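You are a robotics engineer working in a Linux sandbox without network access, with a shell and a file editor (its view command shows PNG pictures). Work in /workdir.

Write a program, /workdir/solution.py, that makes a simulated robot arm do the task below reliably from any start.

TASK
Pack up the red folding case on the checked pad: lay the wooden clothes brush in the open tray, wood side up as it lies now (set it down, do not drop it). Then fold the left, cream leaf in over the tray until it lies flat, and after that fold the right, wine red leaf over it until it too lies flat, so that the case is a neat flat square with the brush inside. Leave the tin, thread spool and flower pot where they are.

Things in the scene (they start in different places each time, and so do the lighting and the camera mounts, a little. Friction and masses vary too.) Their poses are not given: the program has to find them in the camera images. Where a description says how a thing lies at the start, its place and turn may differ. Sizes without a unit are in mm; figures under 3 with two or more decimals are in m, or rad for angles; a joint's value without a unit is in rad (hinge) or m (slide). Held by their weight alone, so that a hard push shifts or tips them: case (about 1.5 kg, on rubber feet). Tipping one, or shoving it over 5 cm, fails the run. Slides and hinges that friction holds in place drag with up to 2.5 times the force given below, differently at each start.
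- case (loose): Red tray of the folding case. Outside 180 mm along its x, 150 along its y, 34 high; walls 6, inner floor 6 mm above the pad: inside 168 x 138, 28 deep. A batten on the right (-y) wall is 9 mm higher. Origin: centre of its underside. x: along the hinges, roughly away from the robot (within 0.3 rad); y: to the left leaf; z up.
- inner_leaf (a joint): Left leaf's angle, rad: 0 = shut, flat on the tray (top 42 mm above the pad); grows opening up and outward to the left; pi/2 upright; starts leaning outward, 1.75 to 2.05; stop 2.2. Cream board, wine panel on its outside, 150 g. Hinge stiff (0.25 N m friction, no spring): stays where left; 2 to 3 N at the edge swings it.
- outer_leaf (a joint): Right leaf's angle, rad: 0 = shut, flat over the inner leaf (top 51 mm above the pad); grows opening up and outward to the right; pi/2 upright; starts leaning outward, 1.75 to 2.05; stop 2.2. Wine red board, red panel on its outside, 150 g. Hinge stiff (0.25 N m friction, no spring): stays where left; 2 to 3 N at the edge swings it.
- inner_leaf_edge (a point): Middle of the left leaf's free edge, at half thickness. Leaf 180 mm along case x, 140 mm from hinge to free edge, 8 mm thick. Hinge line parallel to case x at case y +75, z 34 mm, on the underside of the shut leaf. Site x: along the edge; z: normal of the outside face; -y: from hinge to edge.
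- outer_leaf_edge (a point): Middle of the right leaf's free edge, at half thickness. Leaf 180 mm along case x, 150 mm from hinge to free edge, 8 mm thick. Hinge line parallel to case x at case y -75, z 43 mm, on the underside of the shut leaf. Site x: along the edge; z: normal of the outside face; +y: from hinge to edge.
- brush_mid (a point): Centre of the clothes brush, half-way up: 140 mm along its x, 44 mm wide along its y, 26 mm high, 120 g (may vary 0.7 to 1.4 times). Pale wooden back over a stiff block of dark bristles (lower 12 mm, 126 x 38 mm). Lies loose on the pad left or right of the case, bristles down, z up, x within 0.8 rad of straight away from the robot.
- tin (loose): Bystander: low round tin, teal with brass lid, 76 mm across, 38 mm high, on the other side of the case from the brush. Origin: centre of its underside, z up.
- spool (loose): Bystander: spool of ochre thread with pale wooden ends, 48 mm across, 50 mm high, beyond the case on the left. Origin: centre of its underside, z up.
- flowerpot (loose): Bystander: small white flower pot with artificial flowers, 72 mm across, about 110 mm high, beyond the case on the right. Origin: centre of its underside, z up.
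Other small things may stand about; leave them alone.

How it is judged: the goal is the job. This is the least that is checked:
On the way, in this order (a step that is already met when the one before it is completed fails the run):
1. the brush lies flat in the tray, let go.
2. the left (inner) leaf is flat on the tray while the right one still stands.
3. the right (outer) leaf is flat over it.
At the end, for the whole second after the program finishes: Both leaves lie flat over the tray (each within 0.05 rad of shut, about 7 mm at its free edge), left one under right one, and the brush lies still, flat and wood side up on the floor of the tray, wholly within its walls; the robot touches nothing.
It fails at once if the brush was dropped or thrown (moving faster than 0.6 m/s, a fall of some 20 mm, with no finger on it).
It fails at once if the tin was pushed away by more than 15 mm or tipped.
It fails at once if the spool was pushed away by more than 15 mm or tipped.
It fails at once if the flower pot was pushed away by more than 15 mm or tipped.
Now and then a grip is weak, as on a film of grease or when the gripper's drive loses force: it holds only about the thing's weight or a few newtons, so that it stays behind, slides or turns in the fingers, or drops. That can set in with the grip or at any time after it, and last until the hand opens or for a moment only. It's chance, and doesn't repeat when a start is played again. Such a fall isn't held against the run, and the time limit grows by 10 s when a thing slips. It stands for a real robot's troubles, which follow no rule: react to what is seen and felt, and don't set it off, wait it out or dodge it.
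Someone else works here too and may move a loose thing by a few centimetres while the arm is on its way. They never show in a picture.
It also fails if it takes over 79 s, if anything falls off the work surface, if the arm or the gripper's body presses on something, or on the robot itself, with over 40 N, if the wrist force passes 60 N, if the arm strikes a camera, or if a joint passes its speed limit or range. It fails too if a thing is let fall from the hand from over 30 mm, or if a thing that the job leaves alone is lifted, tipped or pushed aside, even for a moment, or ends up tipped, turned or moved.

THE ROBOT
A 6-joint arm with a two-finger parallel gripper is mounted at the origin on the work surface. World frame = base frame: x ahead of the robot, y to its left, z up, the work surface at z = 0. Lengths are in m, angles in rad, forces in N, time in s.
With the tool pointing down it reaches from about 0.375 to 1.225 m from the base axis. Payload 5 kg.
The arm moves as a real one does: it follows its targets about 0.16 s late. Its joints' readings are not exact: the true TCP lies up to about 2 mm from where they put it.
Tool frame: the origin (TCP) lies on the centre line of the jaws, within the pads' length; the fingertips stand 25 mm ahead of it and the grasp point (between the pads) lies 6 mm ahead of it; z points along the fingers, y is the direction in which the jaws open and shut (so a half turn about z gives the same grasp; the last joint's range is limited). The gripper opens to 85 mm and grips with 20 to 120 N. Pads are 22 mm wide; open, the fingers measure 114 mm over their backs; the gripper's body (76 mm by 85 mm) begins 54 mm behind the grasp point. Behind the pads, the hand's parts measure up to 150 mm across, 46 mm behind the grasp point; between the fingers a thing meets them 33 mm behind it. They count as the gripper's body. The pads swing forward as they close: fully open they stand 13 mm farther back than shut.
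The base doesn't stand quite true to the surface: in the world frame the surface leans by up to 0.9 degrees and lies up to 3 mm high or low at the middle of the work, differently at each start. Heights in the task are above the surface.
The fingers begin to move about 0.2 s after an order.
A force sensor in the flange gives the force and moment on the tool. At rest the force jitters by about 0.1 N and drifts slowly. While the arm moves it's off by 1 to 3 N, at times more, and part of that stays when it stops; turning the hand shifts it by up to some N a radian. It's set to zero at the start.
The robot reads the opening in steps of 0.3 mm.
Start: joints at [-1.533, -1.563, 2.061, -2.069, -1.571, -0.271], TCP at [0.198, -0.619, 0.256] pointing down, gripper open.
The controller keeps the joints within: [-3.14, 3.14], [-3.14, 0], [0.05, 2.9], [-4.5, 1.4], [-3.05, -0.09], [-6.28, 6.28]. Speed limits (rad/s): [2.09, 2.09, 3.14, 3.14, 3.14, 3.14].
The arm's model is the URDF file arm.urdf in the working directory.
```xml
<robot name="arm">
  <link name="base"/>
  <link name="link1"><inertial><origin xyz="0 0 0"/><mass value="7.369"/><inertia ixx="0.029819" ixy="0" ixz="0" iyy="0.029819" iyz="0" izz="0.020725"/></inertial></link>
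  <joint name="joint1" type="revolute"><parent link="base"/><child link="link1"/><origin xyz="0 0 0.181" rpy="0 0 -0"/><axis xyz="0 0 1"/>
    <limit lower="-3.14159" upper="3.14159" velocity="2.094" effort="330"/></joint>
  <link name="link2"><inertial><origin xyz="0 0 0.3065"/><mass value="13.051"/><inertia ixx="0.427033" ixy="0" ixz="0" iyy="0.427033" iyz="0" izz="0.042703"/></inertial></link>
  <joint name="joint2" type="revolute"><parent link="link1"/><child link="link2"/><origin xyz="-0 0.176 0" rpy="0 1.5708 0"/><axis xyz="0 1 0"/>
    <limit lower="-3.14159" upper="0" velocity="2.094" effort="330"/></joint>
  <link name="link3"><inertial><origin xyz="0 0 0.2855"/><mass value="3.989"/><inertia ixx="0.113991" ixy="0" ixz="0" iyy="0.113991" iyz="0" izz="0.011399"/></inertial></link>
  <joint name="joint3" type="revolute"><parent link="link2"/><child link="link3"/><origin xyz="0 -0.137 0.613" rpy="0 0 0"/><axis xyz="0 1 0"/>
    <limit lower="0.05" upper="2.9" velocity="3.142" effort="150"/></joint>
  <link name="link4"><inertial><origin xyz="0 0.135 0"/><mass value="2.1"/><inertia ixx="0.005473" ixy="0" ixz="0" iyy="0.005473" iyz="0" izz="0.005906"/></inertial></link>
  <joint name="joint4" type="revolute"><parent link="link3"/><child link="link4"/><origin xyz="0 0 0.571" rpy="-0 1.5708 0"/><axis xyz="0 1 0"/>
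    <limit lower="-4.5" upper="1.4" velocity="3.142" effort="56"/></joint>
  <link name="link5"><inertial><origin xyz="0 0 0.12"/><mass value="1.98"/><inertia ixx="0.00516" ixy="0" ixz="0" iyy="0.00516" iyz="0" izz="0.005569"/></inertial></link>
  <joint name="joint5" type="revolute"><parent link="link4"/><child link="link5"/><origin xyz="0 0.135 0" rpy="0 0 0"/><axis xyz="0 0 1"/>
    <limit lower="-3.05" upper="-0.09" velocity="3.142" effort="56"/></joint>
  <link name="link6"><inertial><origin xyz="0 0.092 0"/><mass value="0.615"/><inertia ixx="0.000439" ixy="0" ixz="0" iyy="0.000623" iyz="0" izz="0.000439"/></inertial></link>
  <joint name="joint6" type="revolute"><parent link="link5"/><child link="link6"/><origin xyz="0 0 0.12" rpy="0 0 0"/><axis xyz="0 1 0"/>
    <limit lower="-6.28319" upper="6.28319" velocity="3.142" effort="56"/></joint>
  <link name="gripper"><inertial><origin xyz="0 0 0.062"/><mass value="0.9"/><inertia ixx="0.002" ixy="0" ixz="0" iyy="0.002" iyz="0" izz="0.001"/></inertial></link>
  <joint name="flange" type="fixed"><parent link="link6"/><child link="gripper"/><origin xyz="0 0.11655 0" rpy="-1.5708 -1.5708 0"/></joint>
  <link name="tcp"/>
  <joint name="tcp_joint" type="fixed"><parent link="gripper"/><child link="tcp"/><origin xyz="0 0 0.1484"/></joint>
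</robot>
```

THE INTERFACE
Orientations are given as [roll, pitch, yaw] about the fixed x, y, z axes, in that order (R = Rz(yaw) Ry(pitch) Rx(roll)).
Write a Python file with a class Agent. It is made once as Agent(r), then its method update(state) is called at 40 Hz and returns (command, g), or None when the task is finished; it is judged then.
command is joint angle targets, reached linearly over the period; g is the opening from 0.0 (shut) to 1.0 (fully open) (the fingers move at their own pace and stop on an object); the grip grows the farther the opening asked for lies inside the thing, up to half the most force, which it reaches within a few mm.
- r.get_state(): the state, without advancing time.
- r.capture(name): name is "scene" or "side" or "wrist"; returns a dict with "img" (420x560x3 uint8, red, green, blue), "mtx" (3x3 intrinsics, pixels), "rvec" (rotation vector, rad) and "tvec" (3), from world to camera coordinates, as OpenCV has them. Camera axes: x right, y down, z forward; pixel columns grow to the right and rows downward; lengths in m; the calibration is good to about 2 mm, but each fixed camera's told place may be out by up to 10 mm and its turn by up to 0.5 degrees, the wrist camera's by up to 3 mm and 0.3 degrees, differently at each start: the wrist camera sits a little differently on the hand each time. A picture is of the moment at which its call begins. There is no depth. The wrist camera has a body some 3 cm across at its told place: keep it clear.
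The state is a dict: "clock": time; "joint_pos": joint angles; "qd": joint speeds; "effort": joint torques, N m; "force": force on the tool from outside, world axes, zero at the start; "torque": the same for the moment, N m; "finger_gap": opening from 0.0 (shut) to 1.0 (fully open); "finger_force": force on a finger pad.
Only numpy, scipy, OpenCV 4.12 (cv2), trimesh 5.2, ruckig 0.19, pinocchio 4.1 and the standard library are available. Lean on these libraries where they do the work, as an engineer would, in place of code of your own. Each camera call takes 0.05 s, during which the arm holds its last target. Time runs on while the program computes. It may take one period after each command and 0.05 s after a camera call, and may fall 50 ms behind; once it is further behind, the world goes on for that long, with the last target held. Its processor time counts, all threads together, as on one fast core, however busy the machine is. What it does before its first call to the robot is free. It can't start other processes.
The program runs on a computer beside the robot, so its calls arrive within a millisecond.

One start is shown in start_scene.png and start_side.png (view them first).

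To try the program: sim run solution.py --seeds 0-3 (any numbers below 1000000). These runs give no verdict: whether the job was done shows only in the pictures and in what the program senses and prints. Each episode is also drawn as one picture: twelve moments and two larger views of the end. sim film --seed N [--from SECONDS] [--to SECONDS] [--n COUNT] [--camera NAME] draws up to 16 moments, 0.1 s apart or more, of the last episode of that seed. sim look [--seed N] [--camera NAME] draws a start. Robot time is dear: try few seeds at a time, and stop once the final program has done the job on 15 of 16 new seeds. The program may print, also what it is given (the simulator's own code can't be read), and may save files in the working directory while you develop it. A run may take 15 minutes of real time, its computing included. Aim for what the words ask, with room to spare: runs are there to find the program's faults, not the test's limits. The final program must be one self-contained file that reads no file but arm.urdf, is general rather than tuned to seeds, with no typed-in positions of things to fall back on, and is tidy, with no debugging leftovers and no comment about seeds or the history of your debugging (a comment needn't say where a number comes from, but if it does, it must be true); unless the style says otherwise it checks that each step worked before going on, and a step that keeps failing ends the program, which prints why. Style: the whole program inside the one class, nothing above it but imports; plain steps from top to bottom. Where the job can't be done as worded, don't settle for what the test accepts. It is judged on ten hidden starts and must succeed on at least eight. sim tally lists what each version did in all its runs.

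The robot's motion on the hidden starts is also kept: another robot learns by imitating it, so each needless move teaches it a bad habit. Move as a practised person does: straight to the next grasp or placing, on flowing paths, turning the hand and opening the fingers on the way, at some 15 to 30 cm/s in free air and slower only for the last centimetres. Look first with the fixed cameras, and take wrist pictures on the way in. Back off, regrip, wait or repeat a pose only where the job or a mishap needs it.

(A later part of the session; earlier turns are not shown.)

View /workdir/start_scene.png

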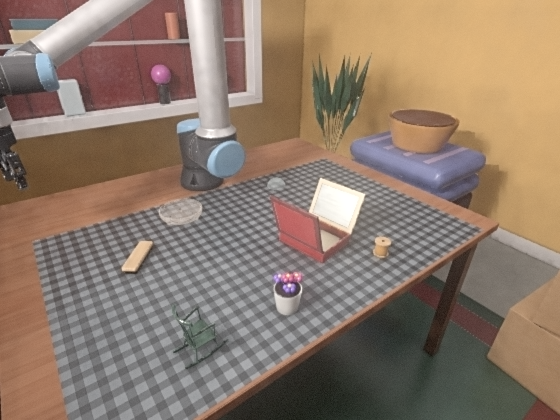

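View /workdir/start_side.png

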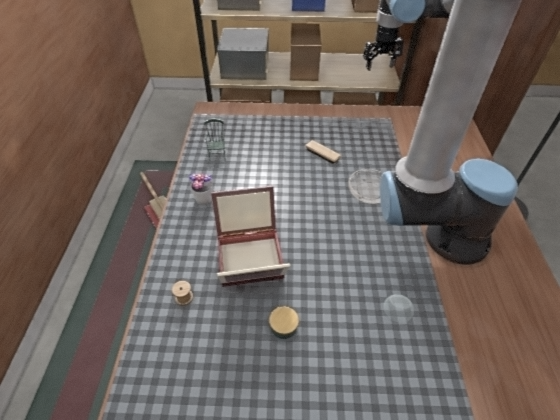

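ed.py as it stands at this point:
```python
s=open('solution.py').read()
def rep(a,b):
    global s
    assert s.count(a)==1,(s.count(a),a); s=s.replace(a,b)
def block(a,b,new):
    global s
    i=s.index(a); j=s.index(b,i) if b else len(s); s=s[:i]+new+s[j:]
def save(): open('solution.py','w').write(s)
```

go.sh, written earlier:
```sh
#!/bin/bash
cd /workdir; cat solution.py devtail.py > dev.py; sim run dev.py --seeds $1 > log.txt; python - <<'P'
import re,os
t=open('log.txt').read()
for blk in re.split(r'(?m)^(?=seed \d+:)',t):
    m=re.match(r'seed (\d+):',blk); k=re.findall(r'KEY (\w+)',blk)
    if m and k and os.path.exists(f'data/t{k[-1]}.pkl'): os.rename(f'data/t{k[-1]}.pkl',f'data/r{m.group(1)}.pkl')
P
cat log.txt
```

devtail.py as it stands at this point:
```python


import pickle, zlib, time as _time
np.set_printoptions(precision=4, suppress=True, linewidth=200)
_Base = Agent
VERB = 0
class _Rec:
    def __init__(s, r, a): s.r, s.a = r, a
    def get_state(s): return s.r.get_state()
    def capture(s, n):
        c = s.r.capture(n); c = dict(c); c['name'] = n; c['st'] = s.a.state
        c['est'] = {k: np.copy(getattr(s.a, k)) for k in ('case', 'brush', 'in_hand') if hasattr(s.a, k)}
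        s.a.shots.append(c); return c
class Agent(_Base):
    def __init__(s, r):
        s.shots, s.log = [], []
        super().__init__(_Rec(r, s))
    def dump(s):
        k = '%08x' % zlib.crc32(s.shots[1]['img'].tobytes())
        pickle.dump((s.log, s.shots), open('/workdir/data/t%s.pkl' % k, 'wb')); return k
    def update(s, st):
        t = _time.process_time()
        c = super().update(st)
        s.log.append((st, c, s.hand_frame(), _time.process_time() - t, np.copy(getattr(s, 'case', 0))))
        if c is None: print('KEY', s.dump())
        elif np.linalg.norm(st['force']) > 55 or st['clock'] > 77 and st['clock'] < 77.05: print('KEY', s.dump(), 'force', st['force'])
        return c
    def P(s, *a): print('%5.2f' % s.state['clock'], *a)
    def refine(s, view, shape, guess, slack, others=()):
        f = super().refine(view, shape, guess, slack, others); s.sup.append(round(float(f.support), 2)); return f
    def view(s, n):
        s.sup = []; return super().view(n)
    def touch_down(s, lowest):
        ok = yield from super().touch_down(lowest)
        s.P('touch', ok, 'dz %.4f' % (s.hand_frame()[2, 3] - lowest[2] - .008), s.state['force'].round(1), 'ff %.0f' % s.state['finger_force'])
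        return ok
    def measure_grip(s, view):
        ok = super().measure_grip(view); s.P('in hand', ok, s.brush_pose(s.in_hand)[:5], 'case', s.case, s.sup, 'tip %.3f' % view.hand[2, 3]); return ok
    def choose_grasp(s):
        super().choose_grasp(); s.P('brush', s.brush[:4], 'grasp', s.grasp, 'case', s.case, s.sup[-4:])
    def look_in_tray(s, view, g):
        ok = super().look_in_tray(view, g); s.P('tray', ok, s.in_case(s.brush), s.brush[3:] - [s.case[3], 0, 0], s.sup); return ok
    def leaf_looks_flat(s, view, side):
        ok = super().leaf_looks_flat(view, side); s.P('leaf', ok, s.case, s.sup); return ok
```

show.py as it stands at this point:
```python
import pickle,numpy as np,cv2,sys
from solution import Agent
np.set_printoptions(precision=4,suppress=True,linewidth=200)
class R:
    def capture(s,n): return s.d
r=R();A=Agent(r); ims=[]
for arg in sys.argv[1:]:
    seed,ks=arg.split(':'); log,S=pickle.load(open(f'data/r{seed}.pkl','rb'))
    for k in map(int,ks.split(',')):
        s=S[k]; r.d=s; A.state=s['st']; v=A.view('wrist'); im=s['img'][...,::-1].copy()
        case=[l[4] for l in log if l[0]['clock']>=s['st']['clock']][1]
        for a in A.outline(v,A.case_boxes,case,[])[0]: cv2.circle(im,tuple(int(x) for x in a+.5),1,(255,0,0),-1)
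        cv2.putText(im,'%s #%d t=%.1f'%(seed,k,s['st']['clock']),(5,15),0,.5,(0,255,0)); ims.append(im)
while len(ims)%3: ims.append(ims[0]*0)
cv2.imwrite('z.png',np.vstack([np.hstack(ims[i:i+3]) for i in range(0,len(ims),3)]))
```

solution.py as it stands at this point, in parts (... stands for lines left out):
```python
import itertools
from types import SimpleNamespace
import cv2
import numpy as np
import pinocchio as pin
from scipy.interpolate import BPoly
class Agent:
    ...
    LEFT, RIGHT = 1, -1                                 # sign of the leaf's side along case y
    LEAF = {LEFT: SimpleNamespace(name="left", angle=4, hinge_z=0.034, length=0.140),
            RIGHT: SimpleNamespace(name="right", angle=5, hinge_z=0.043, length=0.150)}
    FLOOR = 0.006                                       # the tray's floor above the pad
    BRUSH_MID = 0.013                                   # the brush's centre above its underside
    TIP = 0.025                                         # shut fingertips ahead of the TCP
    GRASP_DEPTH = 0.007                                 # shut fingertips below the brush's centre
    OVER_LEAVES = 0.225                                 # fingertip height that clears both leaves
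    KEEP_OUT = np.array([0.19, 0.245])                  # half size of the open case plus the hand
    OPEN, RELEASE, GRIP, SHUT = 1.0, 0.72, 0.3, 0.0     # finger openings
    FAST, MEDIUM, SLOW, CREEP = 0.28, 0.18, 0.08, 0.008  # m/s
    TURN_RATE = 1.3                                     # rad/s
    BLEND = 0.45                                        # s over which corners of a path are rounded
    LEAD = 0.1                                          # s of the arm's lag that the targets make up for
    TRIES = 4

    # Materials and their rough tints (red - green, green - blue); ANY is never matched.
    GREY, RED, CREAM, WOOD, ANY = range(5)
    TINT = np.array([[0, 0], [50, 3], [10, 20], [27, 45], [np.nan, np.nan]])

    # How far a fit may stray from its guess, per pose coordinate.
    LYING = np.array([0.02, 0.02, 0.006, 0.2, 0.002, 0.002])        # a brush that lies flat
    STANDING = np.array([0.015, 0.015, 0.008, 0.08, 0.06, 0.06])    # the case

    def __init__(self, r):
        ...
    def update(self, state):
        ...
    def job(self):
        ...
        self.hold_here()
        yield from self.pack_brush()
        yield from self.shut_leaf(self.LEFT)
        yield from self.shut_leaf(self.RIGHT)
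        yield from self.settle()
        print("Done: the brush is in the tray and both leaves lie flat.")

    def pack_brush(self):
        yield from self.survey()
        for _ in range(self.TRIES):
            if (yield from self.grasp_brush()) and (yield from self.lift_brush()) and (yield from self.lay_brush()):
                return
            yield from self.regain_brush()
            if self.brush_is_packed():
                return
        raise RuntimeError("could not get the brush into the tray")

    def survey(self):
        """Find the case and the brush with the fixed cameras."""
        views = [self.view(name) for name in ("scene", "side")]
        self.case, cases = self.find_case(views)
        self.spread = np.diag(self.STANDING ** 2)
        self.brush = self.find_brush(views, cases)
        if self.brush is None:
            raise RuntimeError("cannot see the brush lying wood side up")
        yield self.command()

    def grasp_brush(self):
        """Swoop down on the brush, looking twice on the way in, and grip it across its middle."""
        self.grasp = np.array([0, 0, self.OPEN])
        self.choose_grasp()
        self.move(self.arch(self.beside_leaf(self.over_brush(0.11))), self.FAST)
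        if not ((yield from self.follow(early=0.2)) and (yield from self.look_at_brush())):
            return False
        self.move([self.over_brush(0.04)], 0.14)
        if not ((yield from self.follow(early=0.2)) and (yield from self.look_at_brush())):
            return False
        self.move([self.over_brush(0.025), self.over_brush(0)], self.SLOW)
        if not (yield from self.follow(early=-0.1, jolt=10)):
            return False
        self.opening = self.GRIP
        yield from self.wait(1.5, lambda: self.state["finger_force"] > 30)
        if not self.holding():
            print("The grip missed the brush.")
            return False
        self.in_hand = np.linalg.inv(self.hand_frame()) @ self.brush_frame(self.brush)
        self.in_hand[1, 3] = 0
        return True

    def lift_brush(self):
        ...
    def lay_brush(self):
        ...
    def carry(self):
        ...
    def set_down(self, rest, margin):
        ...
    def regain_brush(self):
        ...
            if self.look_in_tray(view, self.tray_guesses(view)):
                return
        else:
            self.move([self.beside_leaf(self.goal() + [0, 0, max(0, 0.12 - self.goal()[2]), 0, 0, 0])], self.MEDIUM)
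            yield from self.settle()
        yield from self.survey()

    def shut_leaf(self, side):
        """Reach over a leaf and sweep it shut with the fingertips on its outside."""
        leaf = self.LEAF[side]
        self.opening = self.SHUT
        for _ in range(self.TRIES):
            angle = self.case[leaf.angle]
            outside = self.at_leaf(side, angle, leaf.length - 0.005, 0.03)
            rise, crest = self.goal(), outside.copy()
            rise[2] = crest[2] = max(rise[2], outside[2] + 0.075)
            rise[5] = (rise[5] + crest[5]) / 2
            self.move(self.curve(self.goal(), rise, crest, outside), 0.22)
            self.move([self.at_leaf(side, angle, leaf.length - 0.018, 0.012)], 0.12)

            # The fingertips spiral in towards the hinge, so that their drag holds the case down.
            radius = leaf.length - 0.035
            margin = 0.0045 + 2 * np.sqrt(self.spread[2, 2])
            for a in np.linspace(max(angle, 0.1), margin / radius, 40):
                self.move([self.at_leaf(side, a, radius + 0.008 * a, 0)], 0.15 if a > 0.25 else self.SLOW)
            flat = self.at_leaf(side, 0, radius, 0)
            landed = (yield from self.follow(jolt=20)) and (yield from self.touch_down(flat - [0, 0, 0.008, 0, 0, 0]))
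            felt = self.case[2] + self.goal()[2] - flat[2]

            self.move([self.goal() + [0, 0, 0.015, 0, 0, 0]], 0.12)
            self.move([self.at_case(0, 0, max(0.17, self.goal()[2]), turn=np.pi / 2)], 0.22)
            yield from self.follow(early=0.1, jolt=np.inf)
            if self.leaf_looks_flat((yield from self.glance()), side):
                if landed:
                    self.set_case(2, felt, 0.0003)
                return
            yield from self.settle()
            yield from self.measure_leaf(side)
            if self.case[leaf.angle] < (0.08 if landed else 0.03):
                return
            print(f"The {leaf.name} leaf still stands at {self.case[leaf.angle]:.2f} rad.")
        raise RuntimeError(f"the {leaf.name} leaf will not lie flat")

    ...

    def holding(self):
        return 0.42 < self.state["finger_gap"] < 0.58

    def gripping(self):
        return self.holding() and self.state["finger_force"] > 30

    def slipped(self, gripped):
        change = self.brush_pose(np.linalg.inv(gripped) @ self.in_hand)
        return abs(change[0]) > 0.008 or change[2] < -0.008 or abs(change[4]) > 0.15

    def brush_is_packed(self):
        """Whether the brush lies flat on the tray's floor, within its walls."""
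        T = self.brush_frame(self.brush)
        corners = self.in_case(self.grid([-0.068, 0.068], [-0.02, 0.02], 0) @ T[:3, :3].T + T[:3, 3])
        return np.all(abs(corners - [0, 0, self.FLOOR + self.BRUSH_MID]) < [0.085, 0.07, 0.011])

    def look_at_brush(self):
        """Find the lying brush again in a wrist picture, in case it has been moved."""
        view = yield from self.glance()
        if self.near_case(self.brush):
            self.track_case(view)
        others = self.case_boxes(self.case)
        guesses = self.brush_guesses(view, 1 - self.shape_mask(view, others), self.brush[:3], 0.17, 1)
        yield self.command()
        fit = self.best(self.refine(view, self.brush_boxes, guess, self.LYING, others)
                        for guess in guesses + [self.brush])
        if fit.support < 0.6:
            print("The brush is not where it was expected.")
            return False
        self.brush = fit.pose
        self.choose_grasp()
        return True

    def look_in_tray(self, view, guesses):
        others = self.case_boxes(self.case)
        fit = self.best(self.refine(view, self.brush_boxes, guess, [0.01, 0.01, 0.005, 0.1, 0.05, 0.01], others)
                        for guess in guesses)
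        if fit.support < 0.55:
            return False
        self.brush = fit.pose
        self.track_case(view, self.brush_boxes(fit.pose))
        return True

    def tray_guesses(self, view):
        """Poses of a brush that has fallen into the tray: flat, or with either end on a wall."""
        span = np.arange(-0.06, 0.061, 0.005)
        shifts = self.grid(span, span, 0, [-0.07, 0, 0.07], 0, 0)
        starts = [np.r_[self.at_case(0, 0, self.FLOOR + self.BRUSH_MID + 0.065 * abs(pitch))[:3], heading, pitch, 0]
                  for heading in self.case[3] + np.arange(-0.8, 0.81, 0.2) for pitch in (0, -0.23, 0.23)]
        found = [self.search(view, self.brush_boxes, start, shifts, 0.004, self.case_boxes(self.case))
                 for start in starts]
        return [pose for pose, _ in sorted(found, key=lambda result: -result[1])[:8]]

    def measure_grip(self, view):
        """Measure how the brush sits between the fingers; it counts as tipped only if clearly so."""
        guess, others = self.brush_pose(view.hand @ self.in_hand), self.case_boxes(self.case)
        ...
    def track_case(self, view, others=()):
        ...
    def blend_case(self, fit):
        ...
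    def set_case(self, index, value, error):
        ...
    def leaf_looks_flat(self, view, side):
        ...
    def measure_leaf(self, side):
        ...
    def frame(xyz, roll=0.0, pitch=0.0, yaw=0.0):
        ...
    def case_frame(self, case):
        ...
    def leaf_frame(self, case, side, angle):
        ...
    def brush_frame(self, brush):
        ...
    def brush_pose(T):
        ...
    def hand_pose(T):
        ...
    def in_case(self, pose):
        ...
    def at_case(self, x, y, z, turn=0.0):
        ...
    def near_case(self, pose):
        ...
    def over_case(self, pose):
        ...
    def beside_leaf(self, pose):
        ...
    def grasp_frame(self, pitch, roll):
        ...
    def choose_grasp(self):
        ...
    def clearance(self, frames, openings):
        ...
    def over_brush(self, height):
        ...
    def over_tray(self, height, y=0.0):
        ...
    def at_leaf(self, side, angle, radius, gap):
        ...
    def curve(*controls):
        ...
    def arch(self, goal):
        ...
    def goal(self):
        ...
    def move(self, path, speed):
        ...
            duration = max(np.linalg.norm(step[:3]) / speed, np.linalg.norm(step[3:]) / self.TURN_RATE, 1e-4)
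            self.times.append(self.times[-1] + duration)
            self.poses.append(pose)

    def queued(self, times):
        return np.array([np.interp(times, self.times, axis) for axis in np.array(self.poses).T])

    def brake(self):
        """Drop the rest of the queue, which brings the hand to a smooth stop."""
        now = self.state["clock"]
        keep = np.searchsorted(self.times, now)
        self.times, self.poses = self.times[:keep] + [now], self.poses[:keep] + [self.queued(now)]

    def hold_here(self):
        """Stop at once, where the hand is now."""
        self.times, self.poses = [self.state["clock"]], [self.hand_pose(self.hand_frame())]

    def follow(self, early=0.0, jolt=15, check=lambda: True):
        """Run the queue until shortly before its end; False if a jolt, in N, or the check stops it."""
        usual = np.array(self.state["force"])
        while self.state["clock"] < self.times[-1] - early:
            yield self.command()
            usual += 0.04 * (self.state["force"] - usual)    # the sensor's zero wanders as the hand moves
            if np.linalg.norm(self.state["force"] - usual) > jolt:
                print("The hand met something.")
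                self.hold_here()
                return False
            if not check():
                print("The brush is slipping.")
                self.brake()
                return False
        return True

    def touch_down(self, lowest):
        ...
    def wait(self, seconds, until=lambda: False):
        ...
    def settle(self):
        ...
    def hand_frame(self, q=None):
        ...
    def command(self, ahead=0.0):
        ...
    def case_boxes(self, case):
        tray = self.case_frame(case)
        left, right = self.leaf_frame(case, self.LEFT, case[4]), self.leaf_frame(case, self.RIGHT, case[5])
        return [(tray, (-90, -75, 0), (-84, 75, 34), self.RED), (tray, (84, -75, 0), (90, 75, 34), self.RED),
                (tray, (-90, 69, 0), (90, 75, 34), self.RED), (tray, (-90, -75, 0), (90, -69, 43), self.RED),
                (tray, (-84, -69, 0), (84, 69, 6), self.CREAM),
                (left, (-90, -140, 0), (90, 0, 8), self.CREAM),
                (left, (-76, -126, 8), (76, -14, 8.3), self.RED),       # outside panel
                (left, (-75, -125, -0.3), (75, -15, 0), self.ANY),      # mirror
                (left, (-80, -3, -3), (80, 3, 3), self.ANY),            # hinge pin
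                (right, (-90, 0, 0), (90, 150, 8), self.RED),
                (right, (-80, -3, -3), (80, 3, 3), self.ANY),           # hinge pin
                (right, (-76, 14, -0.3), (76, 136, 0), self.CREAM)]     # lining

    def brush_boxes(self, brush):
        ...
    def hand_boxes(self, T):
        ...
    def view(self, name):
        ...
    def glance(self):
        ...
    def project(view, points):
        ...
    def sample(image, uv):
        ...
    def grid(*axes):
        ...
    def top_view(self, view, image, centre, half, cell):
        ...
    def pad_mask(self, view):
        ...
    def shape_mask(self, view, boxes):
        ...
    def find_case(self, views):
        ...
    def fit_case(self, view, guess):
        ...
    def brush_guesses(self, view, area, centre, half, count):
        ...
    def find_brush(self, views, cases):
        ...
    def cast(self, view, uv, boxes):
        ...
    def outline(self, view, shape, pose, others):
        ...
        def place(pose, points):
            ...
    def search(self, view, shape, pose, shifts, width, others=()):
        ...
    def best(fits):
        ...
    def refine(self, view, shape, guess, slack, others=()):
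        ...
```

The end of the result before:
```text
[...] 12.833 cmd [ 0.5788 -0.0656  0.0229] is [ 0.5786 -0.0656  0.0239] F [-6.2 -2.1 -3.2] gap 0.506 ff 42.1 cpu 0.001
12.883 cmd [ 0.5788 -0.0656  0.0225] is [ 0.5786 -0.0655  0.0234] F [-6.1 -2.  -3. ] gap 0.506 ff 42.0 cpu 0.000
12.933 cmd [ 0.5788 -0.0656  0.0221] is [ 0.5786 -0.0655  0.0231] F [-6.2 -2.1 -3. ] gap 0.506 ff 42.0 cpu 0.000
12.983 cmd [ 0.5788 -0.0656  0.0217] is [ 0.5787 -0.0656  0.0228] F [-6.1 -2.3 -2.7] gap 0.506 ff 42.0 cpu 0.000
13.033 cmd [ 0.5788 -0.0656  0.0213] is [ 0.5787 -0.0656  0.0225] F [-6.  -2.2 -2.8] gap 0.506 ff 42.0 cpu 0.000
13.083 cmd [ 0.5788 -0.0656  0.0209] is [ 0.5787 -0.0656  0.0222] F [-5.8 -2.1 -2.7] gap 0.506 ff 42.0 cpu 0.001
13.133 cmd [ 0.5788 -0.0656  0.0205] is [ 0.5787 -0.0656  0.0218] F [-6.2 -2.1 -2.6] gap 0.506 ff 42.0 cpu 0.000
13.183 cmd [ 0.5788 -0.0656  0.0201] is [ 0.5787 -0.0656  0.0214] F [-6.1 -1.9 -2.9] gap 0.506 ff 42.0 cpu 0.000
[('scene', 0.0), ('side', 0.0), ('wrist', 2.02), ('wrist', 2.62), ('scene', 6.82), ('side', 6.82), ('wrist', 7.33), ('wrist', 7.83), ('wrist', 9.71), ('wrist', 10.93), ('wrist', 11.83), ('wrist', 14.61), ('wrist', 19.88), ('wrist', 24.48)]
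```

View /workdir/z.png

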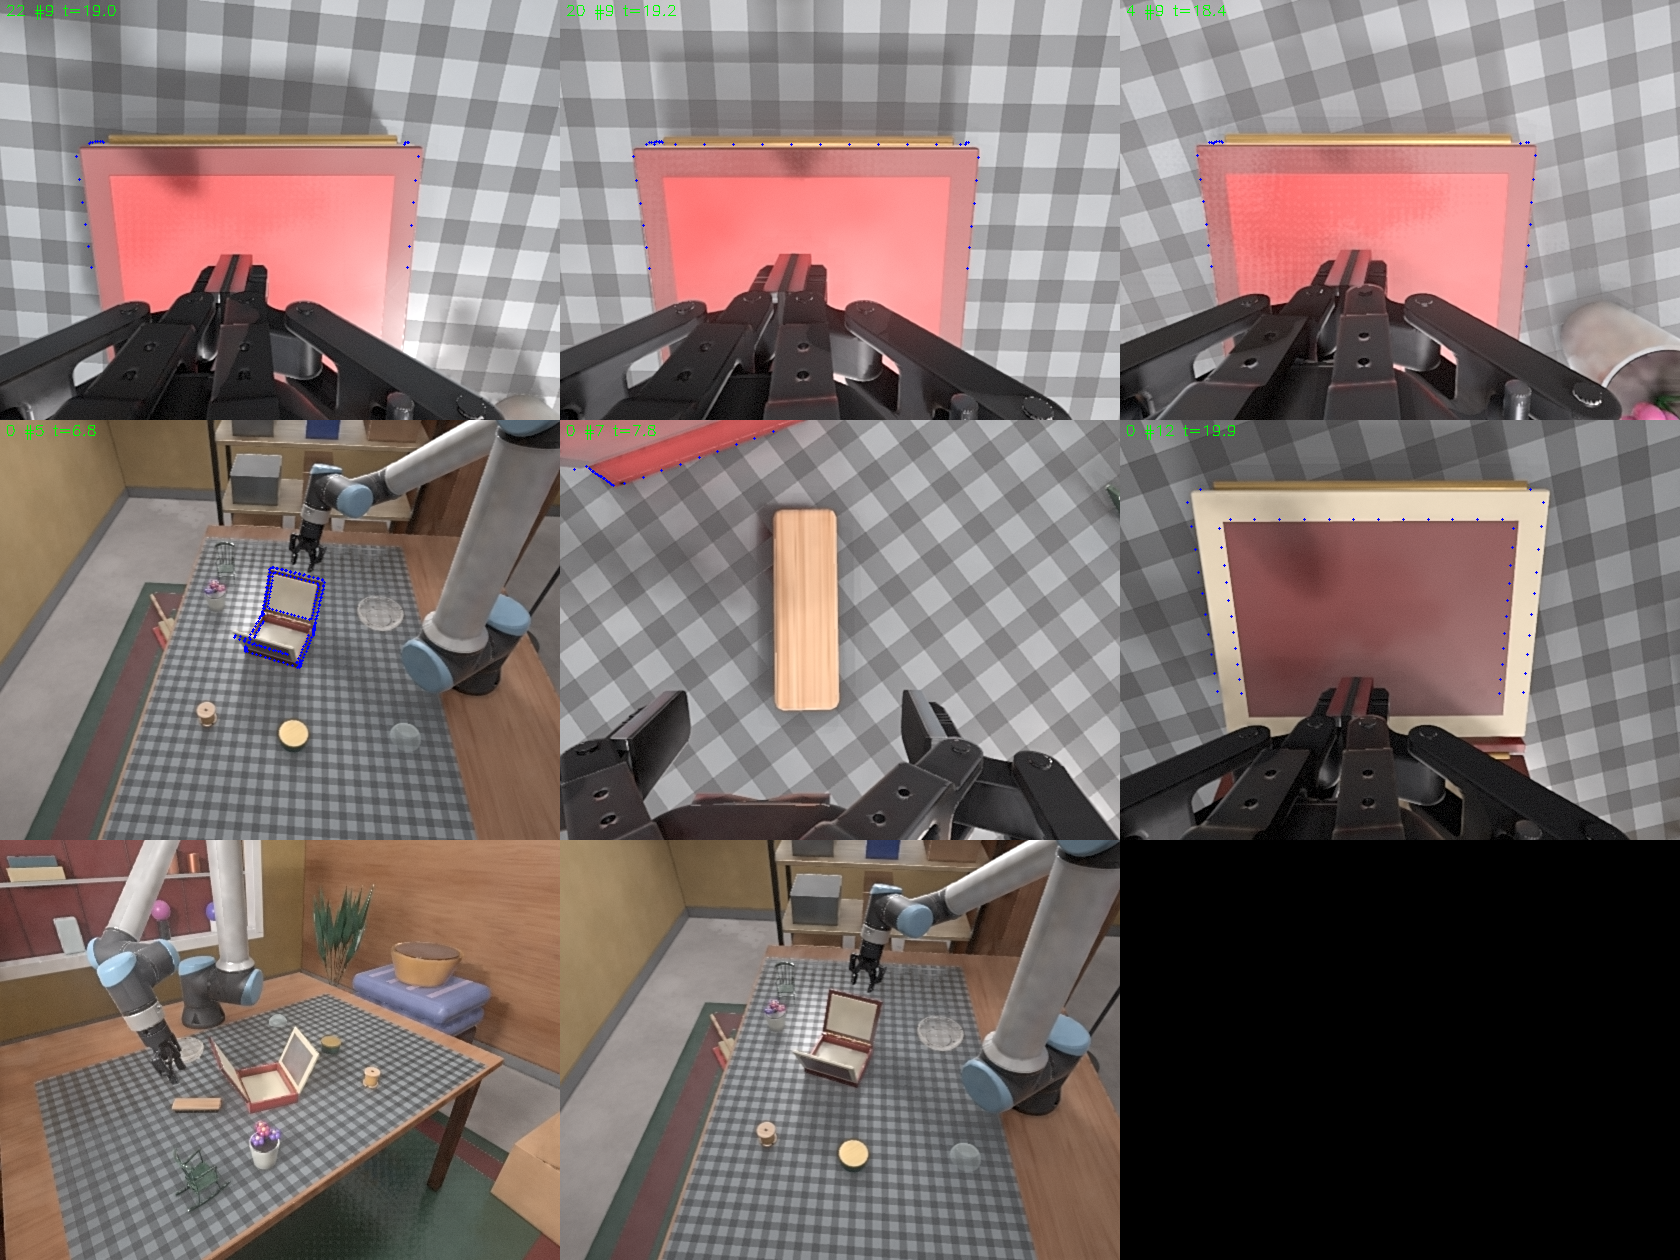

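```bash
cd /workdir; python - <<'E'
from ed import *
block('    def pack_brush(','    def survey(','''    def pack_brush(self):
        yield from self.survey()
        for _ in range(self.TRIES):
            if (yield from self.grasp_brush()):
                if (yield from self.carry_brush()):
                    if (yield from self.lay_brush()):
                        return
                elif self.holding():
                    yield from self.put_back()
            yield from self.find_brush_again()
            if self.brush_is_packed():
                return
        raise RuntimeError("could not get the brush into the tray")

''')
block('        if not ((yield from self.follow(early=0.2)) and (yield from self.look_at_brush())):\n            return False\n        self.move([self.over_brush(0.025)','    def shut_leaf(','''        if not ((yield from self.follow(early=0.13)) and (yield from self.look_at_brush())):
            return False
        self.move([self.over_brush(0.025), self.over_brush(0)], self.SLOW)
        if not (yield from self.follow(early=-0.1, jolt=10)):
            return False
        self.opening = self.GRIP
        yield from self.wait(1.0, self.gripping)
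        if not self.gripping():
            print("The fingers have no firm grip on the brush.")
            return False
        self.in_hand = np.linalg.inv(self.hand_frame()) @ self.brush_frame(self.brush)
        self.in_hand[1, 3] = 0
        return True

    def carry_brush(self):
        """Lift the brush, check the grip, and carry it over the near leaf."""
        gripped = self.in_hand
        self.move([self.over_brush(0.025)], 0.12)
        self.move([self.beside_leaf(self.over_brush(0.09))], self.MEDIUM)
        if not (yield from self.follow(early=0.1, check=self.gripping)):
            return False
        if not self.measure_grip((yield from self.glance())) or self.shifted(gripped, 0.008, 0.15):
            print("The brush has slipped in the fingers.")
            return False
        y = np.clip(self.in_case(self.goal())[1], -0.04, 0.04)
        self.move(self.arch(self.over_tray(self.OVER_LEAVES - self.FLOOR, y)), self.FAST)
        return (yield from self.follow(early=0.15, check=self.may_carry_on))

    def lay_brush(self):
        """Lower the brush between the leaves, looking twice on the way, let go and check how it lies."""
        yield from self.look_at_tray()
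        self.move(self.curve(self.goal(), self.over_tray(0.19), self.over_tray(0.06)), self.MEDIUM)
        if (yield from self.follow(early=0.15, check=self.holding)):
            grip_is_known = yield from self.look_at_tray()
            self.move([self.over_tray(0.025)], 0.15 if grip_is_known else 0.03)
            yield from self.set_down(self.over_tray(0), 0.005 if grip_is_known else 0.02)
        elif self.holding():
            yield from self.put_back()
        if self.goal()[2] > self.case[2] + 0.05 or not self.over_case(self.goal()):
            return False
        expected = self.brush_pose(self.hand_frame() @ self.in_hand)
        expected[[2, 4, 5]] = self.case[2] + self.FLOOR + self.BRUSH_MID, 0, 0
        self.move([self.goal() + [0, 0, 0.025, 0, 0, 0]], 0.12)
        self.move([self.at_case(0, 0, 0.15)], 0.22)
        yield from self.follow(early=0.1, jolt=np.inf)
        return self.look_in_tray((yield from self.glance()), [expected]) and self.brush_is_packed()

    def set_down(self, rest, margin):
        """Lower the brush, feeling for its support from a margin above the hand's pose at rest, and let go."""
        self.move([rest + [0, 0, margin, 0, 0, 0]], self.SLOW)
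        if (yield from self.follow(check=self.holding)):
            yield from self.touch_down(rest, check=self.holding)
        yield from self.let_go()

    def let_go(self):
        self.opening = max(self.opening, self.RELEASE)
        yield from self.wait(1.0, lambda: self.state["finger_gap"] > 0.58)

    def put_back(self):
        """Return a badly held brush to where it lay, to grip it afresh."""
        height = self.hand_frame()[2, 3] - self.over_brush(0)[2]
        self.hold_here()
        if height > 0.09:
            self.move(self.arch(self.beside_leaf(self.over_brush(0.09))), self.MEDIUM)
        if height > 0.025:
            self.move([self.over_brush(0.025)], self.SLOW)
        if height > 0.008:
            yield from self.set_down(self.over_brush(0), min(height, 0.018))

    def find_brush_again(self):
        """After a mishap: open the hand, rise clear and look below it, in the tray, and all over the pad."""
        self.hold_here()
        yield from self.let_go()
        here = self.goal()
        if self.over_case(here) or self.near_case(here) and here[2] > 0.14:
            self.move(self.arch(self.at_case(-0.02, 0, self.OVER_LEAVES)), self.MEDIUM)
            yield from self.settle()
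            view = self.view("wrist")
            self.track_case(view)
            found = self.look_in_tray(view, self.tray_guesses(view))
        else:
            rise = max(0, 0.12 - here[2])
            self.move([here + [0, 0, min(rise, 0.02), 0, 0, 0]], self.SLOW)
            self.move([self.beside_leaf(here + [0, 0, rise, 0, 0, 0])], self.MEDIUM)
            yield from self.settle()
            found = self.look_on_pad(self.view("wrist"), np.r_[here[:2], self.brush[2]])
        yield self.command()
        if not found:
            yield from self.survey()

''')
rep('''            landed = (yield from self.follow(jolt=20)) and (yield from self.touch_down(flat - [0, 0, 0.008, 0, 0, 0]))
''','''            landed = (yield from self.follow(jolt=20)) and (yield from self.touch_down(flat))
''')
rep("margin = 0.0045 + 2 * np.sqrt","margin = 0.0035 + 4 * np.sqrt")
block('    def slipped(','    def brush_is_packed(','''    def may_carry_on(self):
        """Short of the leaves the grip must be firm; past them the tray is the nearest place to set down."""
        return self.gripping() or self.holding() and abs(self.in_case(self.hand_frame()[:3, 3])[1]) < 0.17

    def shifted(self, before, distance, angle):
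        """Whether the brush has slid along or down the fingers, or tipped, by more than this."""
        x, _, z, _, pitch, _ = self.brush_pose(np.linalg.inv(before) @ self.in_hand)
        return max(abs(x), -z) > distance or abs(pitch) > angle

''')
block('    def look_at_brush(','    def look_in_tray(','''    def look_at_brush(self):
        """Find the lying brush again on the way in, in case it has been moved."""
        view = yield from self.glance()
        if self.near_case(self.brush):
            self.track_case(view)
            yield self.command()
        if self.over_case(self.brush):
            found = self.look_in_tray(view, [self.brush])
        else:
            found = self.look_on_pad(view, self.brush[:3])
        if found:
            self.choose_grasp()
        else:
            print("The brush is not where it was expected.")
        return found

    def look_at_tray(self):
        """Update the case's pose and, if it has changed, the grip; False if the grip cannot be made out."""
        view = yield from self.glance()
        before = self.in_hand
        self.track_case(view, self.brush_boxes(self.brush_pose(view.hand @ before)))
        grip_is_known = self.measure_grip(view)
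        if not self.shifted(before, 0.004, 0.05):
            self.in_hand = before
        return grip_is_known

    def look_on_pad(self, view, centre):
        others = self.case_boxes(self.case)
        guesses = self.brush_guesses(view, 1 - self.shape_mask(view, others), centre, 0.17, 1) + [self.brush]
        fit = self.best(self.refine(view, self.brush_boxes, guess, self.LYING, others) for guess in guesses)
        if fit.support > 0.7:
            self.brush = fit.pose
        return fit.support > 0.7

''')
block('    def brake(','    def hold_here(','')
rep('''                print("The brush is slipping.")
                self.brake()
''','''                print("The grip is failing.")
                self.hold_here()
''')
block('    def touch_down(','    def wait(','''    def touch_down(self, rest, check=lambda: True):
        """Creep down, at most a little past where the hand should come to rest; True if a firm support is felt."""
        self.move([rest - [0, 0, 0.008, 0, 0, 0]], self.CREEP)
        felt, landed = [self.state["force"][2]], False
        while self.state["clock"] < self.times[-1] + self.BLEND and check() and not landed:
            yield self.command()
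            felt.append(self.state["force"][2])
            landed = felt[-1] > np.median(felt) + 4
        self.hold_here()
        return landed

''')
rep("GREY, RED, CREAM, WOOD, ANY = range(5)","GREY, RED, SCARLET, CREAM, WOOD, ANY = range(6)")
rep("[50, 3], [10, 20]","[50, 3], [100, 3], [10, 20]")
rep("(left, (-80, -3, -3), (80, 3, 3), self.ANY), ","(left, (-91, -4, -4), (91, 4, 4), self.ANY), ")
rep('''                (right, (-80, -3, -3), (80, 3, 3), self.ANY),           # hinge pin
''','''                (right, (-76, 14, 8), (76, 136, 8.3), panel),           # outside panel
                (right, (-91, -4, -4), (91, 4, 4), self.ANY),           # hinge pin
''')
rep('''        return [(tray, (-90, -75, 0), (-84''','''        panel = self.SCARLET if case[5] < 0.8 else self.RED             # stands out only when lit from above
        return [(tray, (-90, -75, 0), (-84''')
save()
t=open('devtail.py').read()
t=t.replace("def touch_down(s, lowest):","def touch_down(s, lowest, **k):").replace("touch_down(lowest)","touch_down(lowest, **k)").replace(" - .008)",")")
open('devtail.py','w').write(t)
E
cat > plot.py <<'E'
import pickle,numpy as np,cv2,sys
from solution import Agent
A=Agent(None); rows=[]
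for seed in sys.argv[1:]:
    log,S=pickle.load(open(f'data/r{seed}.pkl','rb'))
    t=np.array([l[0]['clock'] for l in log]); P=np.array([l[2][:3,3] for l in log]); v=np.r_[0,np.linalg.norm(np.diff(P,axis=0),axis=1)/np.maximum(np.diff(t),1e-3)]
    cl=[]
    for l in log:
        A.case=l[4]; cl.append(A.clearance(l[2][None],[l[0]['finger_gap']])[0])
    cl=np.array(cl); F=np.array([np.linalg.norm(l[0]['force']) for l in log]); g=np.array([l[0]['finger_gap'] for l in log])
    im=np.full((260,1700,3),255,np.uint8); X=lambda t:(t*60+10).astype(int)
    for y in (0,.1,.2,.3): cv2.line(im,(0,int(250-y*650)),(1700,int(250-y*650)),(220,220,220))
    for k in range(28): cv2.putText(im,str(k),(k*60+6,259),0,.3,(0,0,0))
    for s in S: cv2.line(im,(int(s['st']['clock']*60+10),0),(int(s['st']['clock']*60+10),20),(0,0,0))
    for y,c in ((v,(0,0,255)),(P[:,2],(255,0,0)),(g*.1,(0,160,0)),(np.clip(cl,-.01,.35),(0,170,220))): cv2.polylines(im,[np.c_[X(t),250-y*650].astype(np.int32)],False,c,1,cv2.LINE_AA)
    cv2.putText(im,seed,(1640,20),0,.6,(0,0,0)); rows.append(im)
    q=np.array([l[0]['joint_pos'] for l in log]); i=np.where((g<.58)&(t>1))[0][0]; j=np.where(g<.05)[0]; j=j[0] if len(j) else len(g)
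    print(seed,'min clearance up to release %.3f at %.1f'%(cl[:j].min(),t[cl[:j].argmin()]),'q3max %.2f'%q[:,2].max(),'q5',q[:,4].min().round(2),q[:,4].max().round(2),'cpu max',sorted(round(l[3],3) for l in log)[-4:])
cv2.imwrite('z.png',np.vstack(rows))
E
./go.sh 5-8 | cut -c1-190; python plot.py 5 6 7 8
```

View /workdir/z.png

```text
seed 5: ran (21.1 s, 0.45 s of it while the program computed)
  peaks (forces smoothed over 0.04 s; joint_speed as a share of its limit): {'wrist_N': 25.67, 'joint_speed': 0.48}
  printed:
     0.57 brush [ 0.562  -0.2602  0.0107  0.6417] grasp [-0.3  0.   1. ] case [ 0.6385 -0.097   0.0002 -0.1267  1.7561  1.8764] [0.5, 0.31, 0.76, 0.48]
     2.23 brush [ 0.5636 -0.2571  0.0071  0.6347] grasp [-0.3  0.   1. ] case [ 0.6354 -0.0969  0.0002 -0.121   1.7561  1.876 ] [1.0, 1.0, 0.98, 0.97]
     2.98 brush [ 0.5644 -0.257   0.0068  0.6355] grasp [-0.3  0.   1. ] case [ 0.6365 -0.0947 -0.0018 -0.1243  1.7561  1.8752] [0.97, 0.97, 0.95, 0.95]
     4.88 in hand True [ 0.0013 -0.0006 -0.0034  0.0023 -0.3002] case [ 0.6365 -0.0947 -0.0018 -0.1243  1.7561  1.8752] [0.93, 0.93] tip 0.046
     6.08 in hand True [ 0.0012 -0.0007 -0.0022  0.0061 -0.3002] case [ 0.6368 -0.0954 -0.0016 -0.1223  1.7589  1.879 ] [0.89, 0.89, 0.92, 0.92] tip 0.233
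     7.00 in hand True [ 0.0012 -0.0002 -0.0035 -0.0001 -0.3001] case [ 0.6375 -0.0958 -0.0013 -0.1197  1.7576  1.8713] [0.97, 0.97, 0.89, 0.89] tip 0.150
     8.78 touch True dz -0.0018 [-8.5  0.1  9.3] ff 63
     9.70 tray True [-0.0006 -0.0006  0.0163] [ 0.0017  0.0089 -0.0002] [0.95, 0.91, 0.91]
    14.25 touch True dz 0.0003 [ -1.6 -11.7   9.7] ff 5
    14.82 leaf True [ 0.638  -0.0956 -0.0016 -0.1177 -0.0191  1.8737] [1.0]
    18.62 touch True dz 0.0005 [-1.1  0.7 12.5] ff 6
    19.18 leaf True [ 0.638  -0.0955 -0.001  -0.1176 -0.0189 -0.0129] [0.98]
    Done: the brush is in the tray and both leaves lie flat.
    KEY 1708691e
seed 6: ran (23.82 s, 0.32 s of it while the program computed)
  peaks (forces smoothed over 0.04 s; joint_speed as a share of its limit): {'wrist_N': 31.78, 'joint_speed': 0.37}
  printed:
     0.44 brush [ 0.4148  0.3675  0.0166 -0.7005] grasp [-0.  0.  1.] case [ 0.5542  0.0818  0.005  -0.0726  2.051   1.9772] [0.34, 0.6, 0.43, 0.31]
     4.37 brush [ 0.4125  0.3607  0.0224 -0.684 ] grasp [-0.  0.  1.] case [ 0.5542  0.0818  0.005  -0.0726  2.051   1.9772] [0.99, 0.99]
     4.89 brush [ 0.413   0.3617  0.0218 -0.6834] grasp [-0.  0.  1.] case [ 0.5542  0.0818  0.005  -0.0726  2.051   1.9772] [0.95, 0.95]
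     6.64 in hand True [-0.0005 -0.0004 -0.0052  0.0004 -0.0003] case [ 0.5542  0.0818  0.005  -0.0726  2.051   1.9772] [0.89, 0.89] tip 0.039
     7.99 in hand True [-0.0004 -0.0004 -0.0048  0.0005 -0.0003] case [ 0.5558  0.08    0.0069 -0.0574  2.0486  1.9818] [1.0, 0.96, 0.91, 0.91] tip 0.238
     8.92 in hand True [-0.0003 -0.0002 -0.0052 -0.0025 -0.0003] case [ 0.5545  0.0799  0.0062 -0.058   2.0516  1.9825] [0.99, 0.99, 0.89, 0.89] tip 0.157
    10.59 touch True dz -0.0009 [-12.4  -0.5  16.4] ff 63
    11.52 tray True [ 0.0003 -0.0004  0.0195] [ 0.002   0.0124 -0.0003] [0.96, 0.74, 0.74]
    16.79 touch True dz -0.0018 [ -9.6 -11.2  14.9] ff 7
    17.39 leaf True [ 0.5536  0.0794  0.0055 -0.0575 -0.004   1.9845] [1.0]
    21.34 touch True dz 0.0001 [-7.9 -3.6 10.8] ff 5
    21.89 leaf True [ 0.5535  0.079   0.0041 -0.0573 -0.0027  0.0106] [1.0]
    Done: the brush is in the tray and both leaves lie flat.
    KEY 8eb5b04b
seed 7: ran (23.35 s, 0.35 s of it while the program computed)
  peaks (forces smoothed over 0.04 s; joint_speed as a share of its limit): {'wrist_N': 29.06, 'joint_speed': 0.37}
  printed:
     0.47 brush [ 0.4818  0.3197  0.0145 -0.0775] grasp [-0.  0.  1.] case [ 0.5163 -0.0829  0.0025 -0.1509  1.8362  2.0247] [0.33, 0.55, 0.46, 0.62]
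     4.10 brush [ 0.4865  0.3111  0.0171 -0.0563] grasp [-0.  0.  1.] case [ 0.5163 -0.0829  0.0025 -0.1509  1.8362  2.0247] [0.97, 0.97]
     4.67 brush [ 0.488   0.311   0.0194 -0.0589] grasp [-0.  0.  1.] case [ 0.5163 -0.0829  0.0025 -0.1509  1.8362  2.0247] [0.94, 0.94]
     6.38 in hand True [-0.0002 -0.0018 -0.0066 -0.0031 -0.0006] case [ 0.5163 -0.0829  0.0025 -0.1509  1.8362  2.0247] [0.89, 0.89] tip 0.037
     7.88 in hand True [-0.0001 -0.0019 -0.0063 -0.0033 -0.0006] case [ 0.5193 -0.0858  0.0034 -0.1453  1.8338  2.0276] [0.9, 0.9, 0.89, 0.89] tip 0.234
     8.80 in hand True [-0.0002 -0.0019 -0.0063 -0.0037 -0.0006] case [ 0.5177 -0.0853  0.0028 -0.1479  1.8353  2.0386] [0.95, 0.95, 0.89, 0.89] tip 0.151
    10.47 touch True dz -0.0010 [-4.   3.6  7.4] ff 63
    11.40 tray True [-0.0001 -0.0004  0.0175] [ 0.0031  0.0132 -0.0004] [0.95, 0.92, 0.92]
    16.30 touch True dz -0.0018 [-9.3 -5.6 14.5] ff 7
    16.90 leaf True [ 0.5165 -0.0859  0.0021 -0.1477 -0.022   2.0404] [1.0]
    20.88 touch True dz 0.0006 [-5.1  3.9 11.4] ff 5
    21.43 leaf True [ 0.5161 -0.0863  0.0008 -0.1472 -0.0206  0.001 ] [1.0]
    Done: the brush is in the tray and both leaves lie flat.
    KEY 3aa49ab0
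seed 8: ran (23.69 s, 0.37 s of it while the program computed)
  peaks (forces smoothed over 0.04 s; joint_speed as a share of its limit): {'wrist_N': 28.0, 'joint_speed': 0.37}; upsets: ['brush was moved 16 mm at 4.4 s']
  printed:
     0.49 brush [0.4307 0.3212 0.015  0.0033] grasp [-0.  0.  1.] case [ 0.589  -0.0353 -0.0011  0.1524  1.9781  1.8992] [0.38, 0.31, 0.3, 0.6]
     4.14 brush [0.4223 0.3345 0.0133 0.0126] grasp [-0.  0.  1.] case [ 0.589  -0.0353 -0.0011  0.1524  1.9781  1.8992] [0.98, 0.98]
     4.74 brush [0.4321 0.3478 0.0142 0.011 ] grasp [-0.  0.  1.] case [ 0.589  -0.0353 -0.0011  0.1524  1.9781  1.8992] [0.95, 0.5]
     6.54 in hand True [ 0.0005 -0.0022 -0.0062  0.0014 -0.0007] case [ 0.589  -0.0353 -0.0011  0.1524  1.9781  1.8992] [0.89, 0.89] tip 0.031
     8.09 in hand True [ 0.0005 -0.0023 -0.0059  0.0017 -0.0007] case [ 0.5871 -0.0283  0.0033  0.1883  2.0151  1.8968] [0.9, 0.9, 0.92, 0.92] tip 0.231
     8.99 in hand True [ 0.0003 -0.0024 -0.0089  0.0026 -0.0007] case [ 0.5858 -0.0273  0.0026  0.1871  2.0159  1.8615] [0.95, 0.95, 0.89, 0.89] tip 0.151
    10.79 touch True dz -0.0019 [ 2.8  3.5 12.8] ff 63
    11.74 tray True [ 0.     -0.0009  0.0192] [-0.0001  0.0092 -0.0005] [0.95, 0.85, 0.85]
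    16.77 touch True dz -0.0013 [5.4 6.8 7.9] ff 4
    17.37 leaf True [ 0.585  -0.028   0.0021  0.1873 -0.0098  1.863 ] [1.0]
    21.22 touch True dz -0.0002 [ 2.9 15.  14. ] ff 7
    21.77 leaf True [ 0.5848 -0.0286  0.0012  0.1875 -0.0081  0.0018] [1.0]
    Done: the brush is in the tray and both leaves lie flat.
    KEY ea66e6e0
seed 5 drawn, picture: /workdir/pics/film_63_5.png
seed 6 drawn, picture: /workdir/pics/film_63_6.png
seed 7 drawn, picture: /workdir/pics/film_63_7.png
seed 8 drawn, picture: /workdir/pics/film_63_8.png
4 run
5 min clearance up to release 0.015 at 8.8 q3max 2.42 q5 -2.09 -1.15 cpu max [0.052, 0.055, 0.061, 0.764]
6 min clearance up to release 0.016 at 10.6 q3max 2.42 q5 -2.13 -1.11 cpu max [0.044, 0.049, 0.056, 0.651]
7 min clearance up to release 0.014 at 10.5 q3max 2.47 q5 -2.11 -1.18 cpu max [0.044, 0.053, 0.055, 0.83]
8 min clearance up to release 0.014 at 10.8 q3max 2.42 q5 -2.18 -1.23 cpu max [0.05, 0.053, 0.059, 0.798]
```

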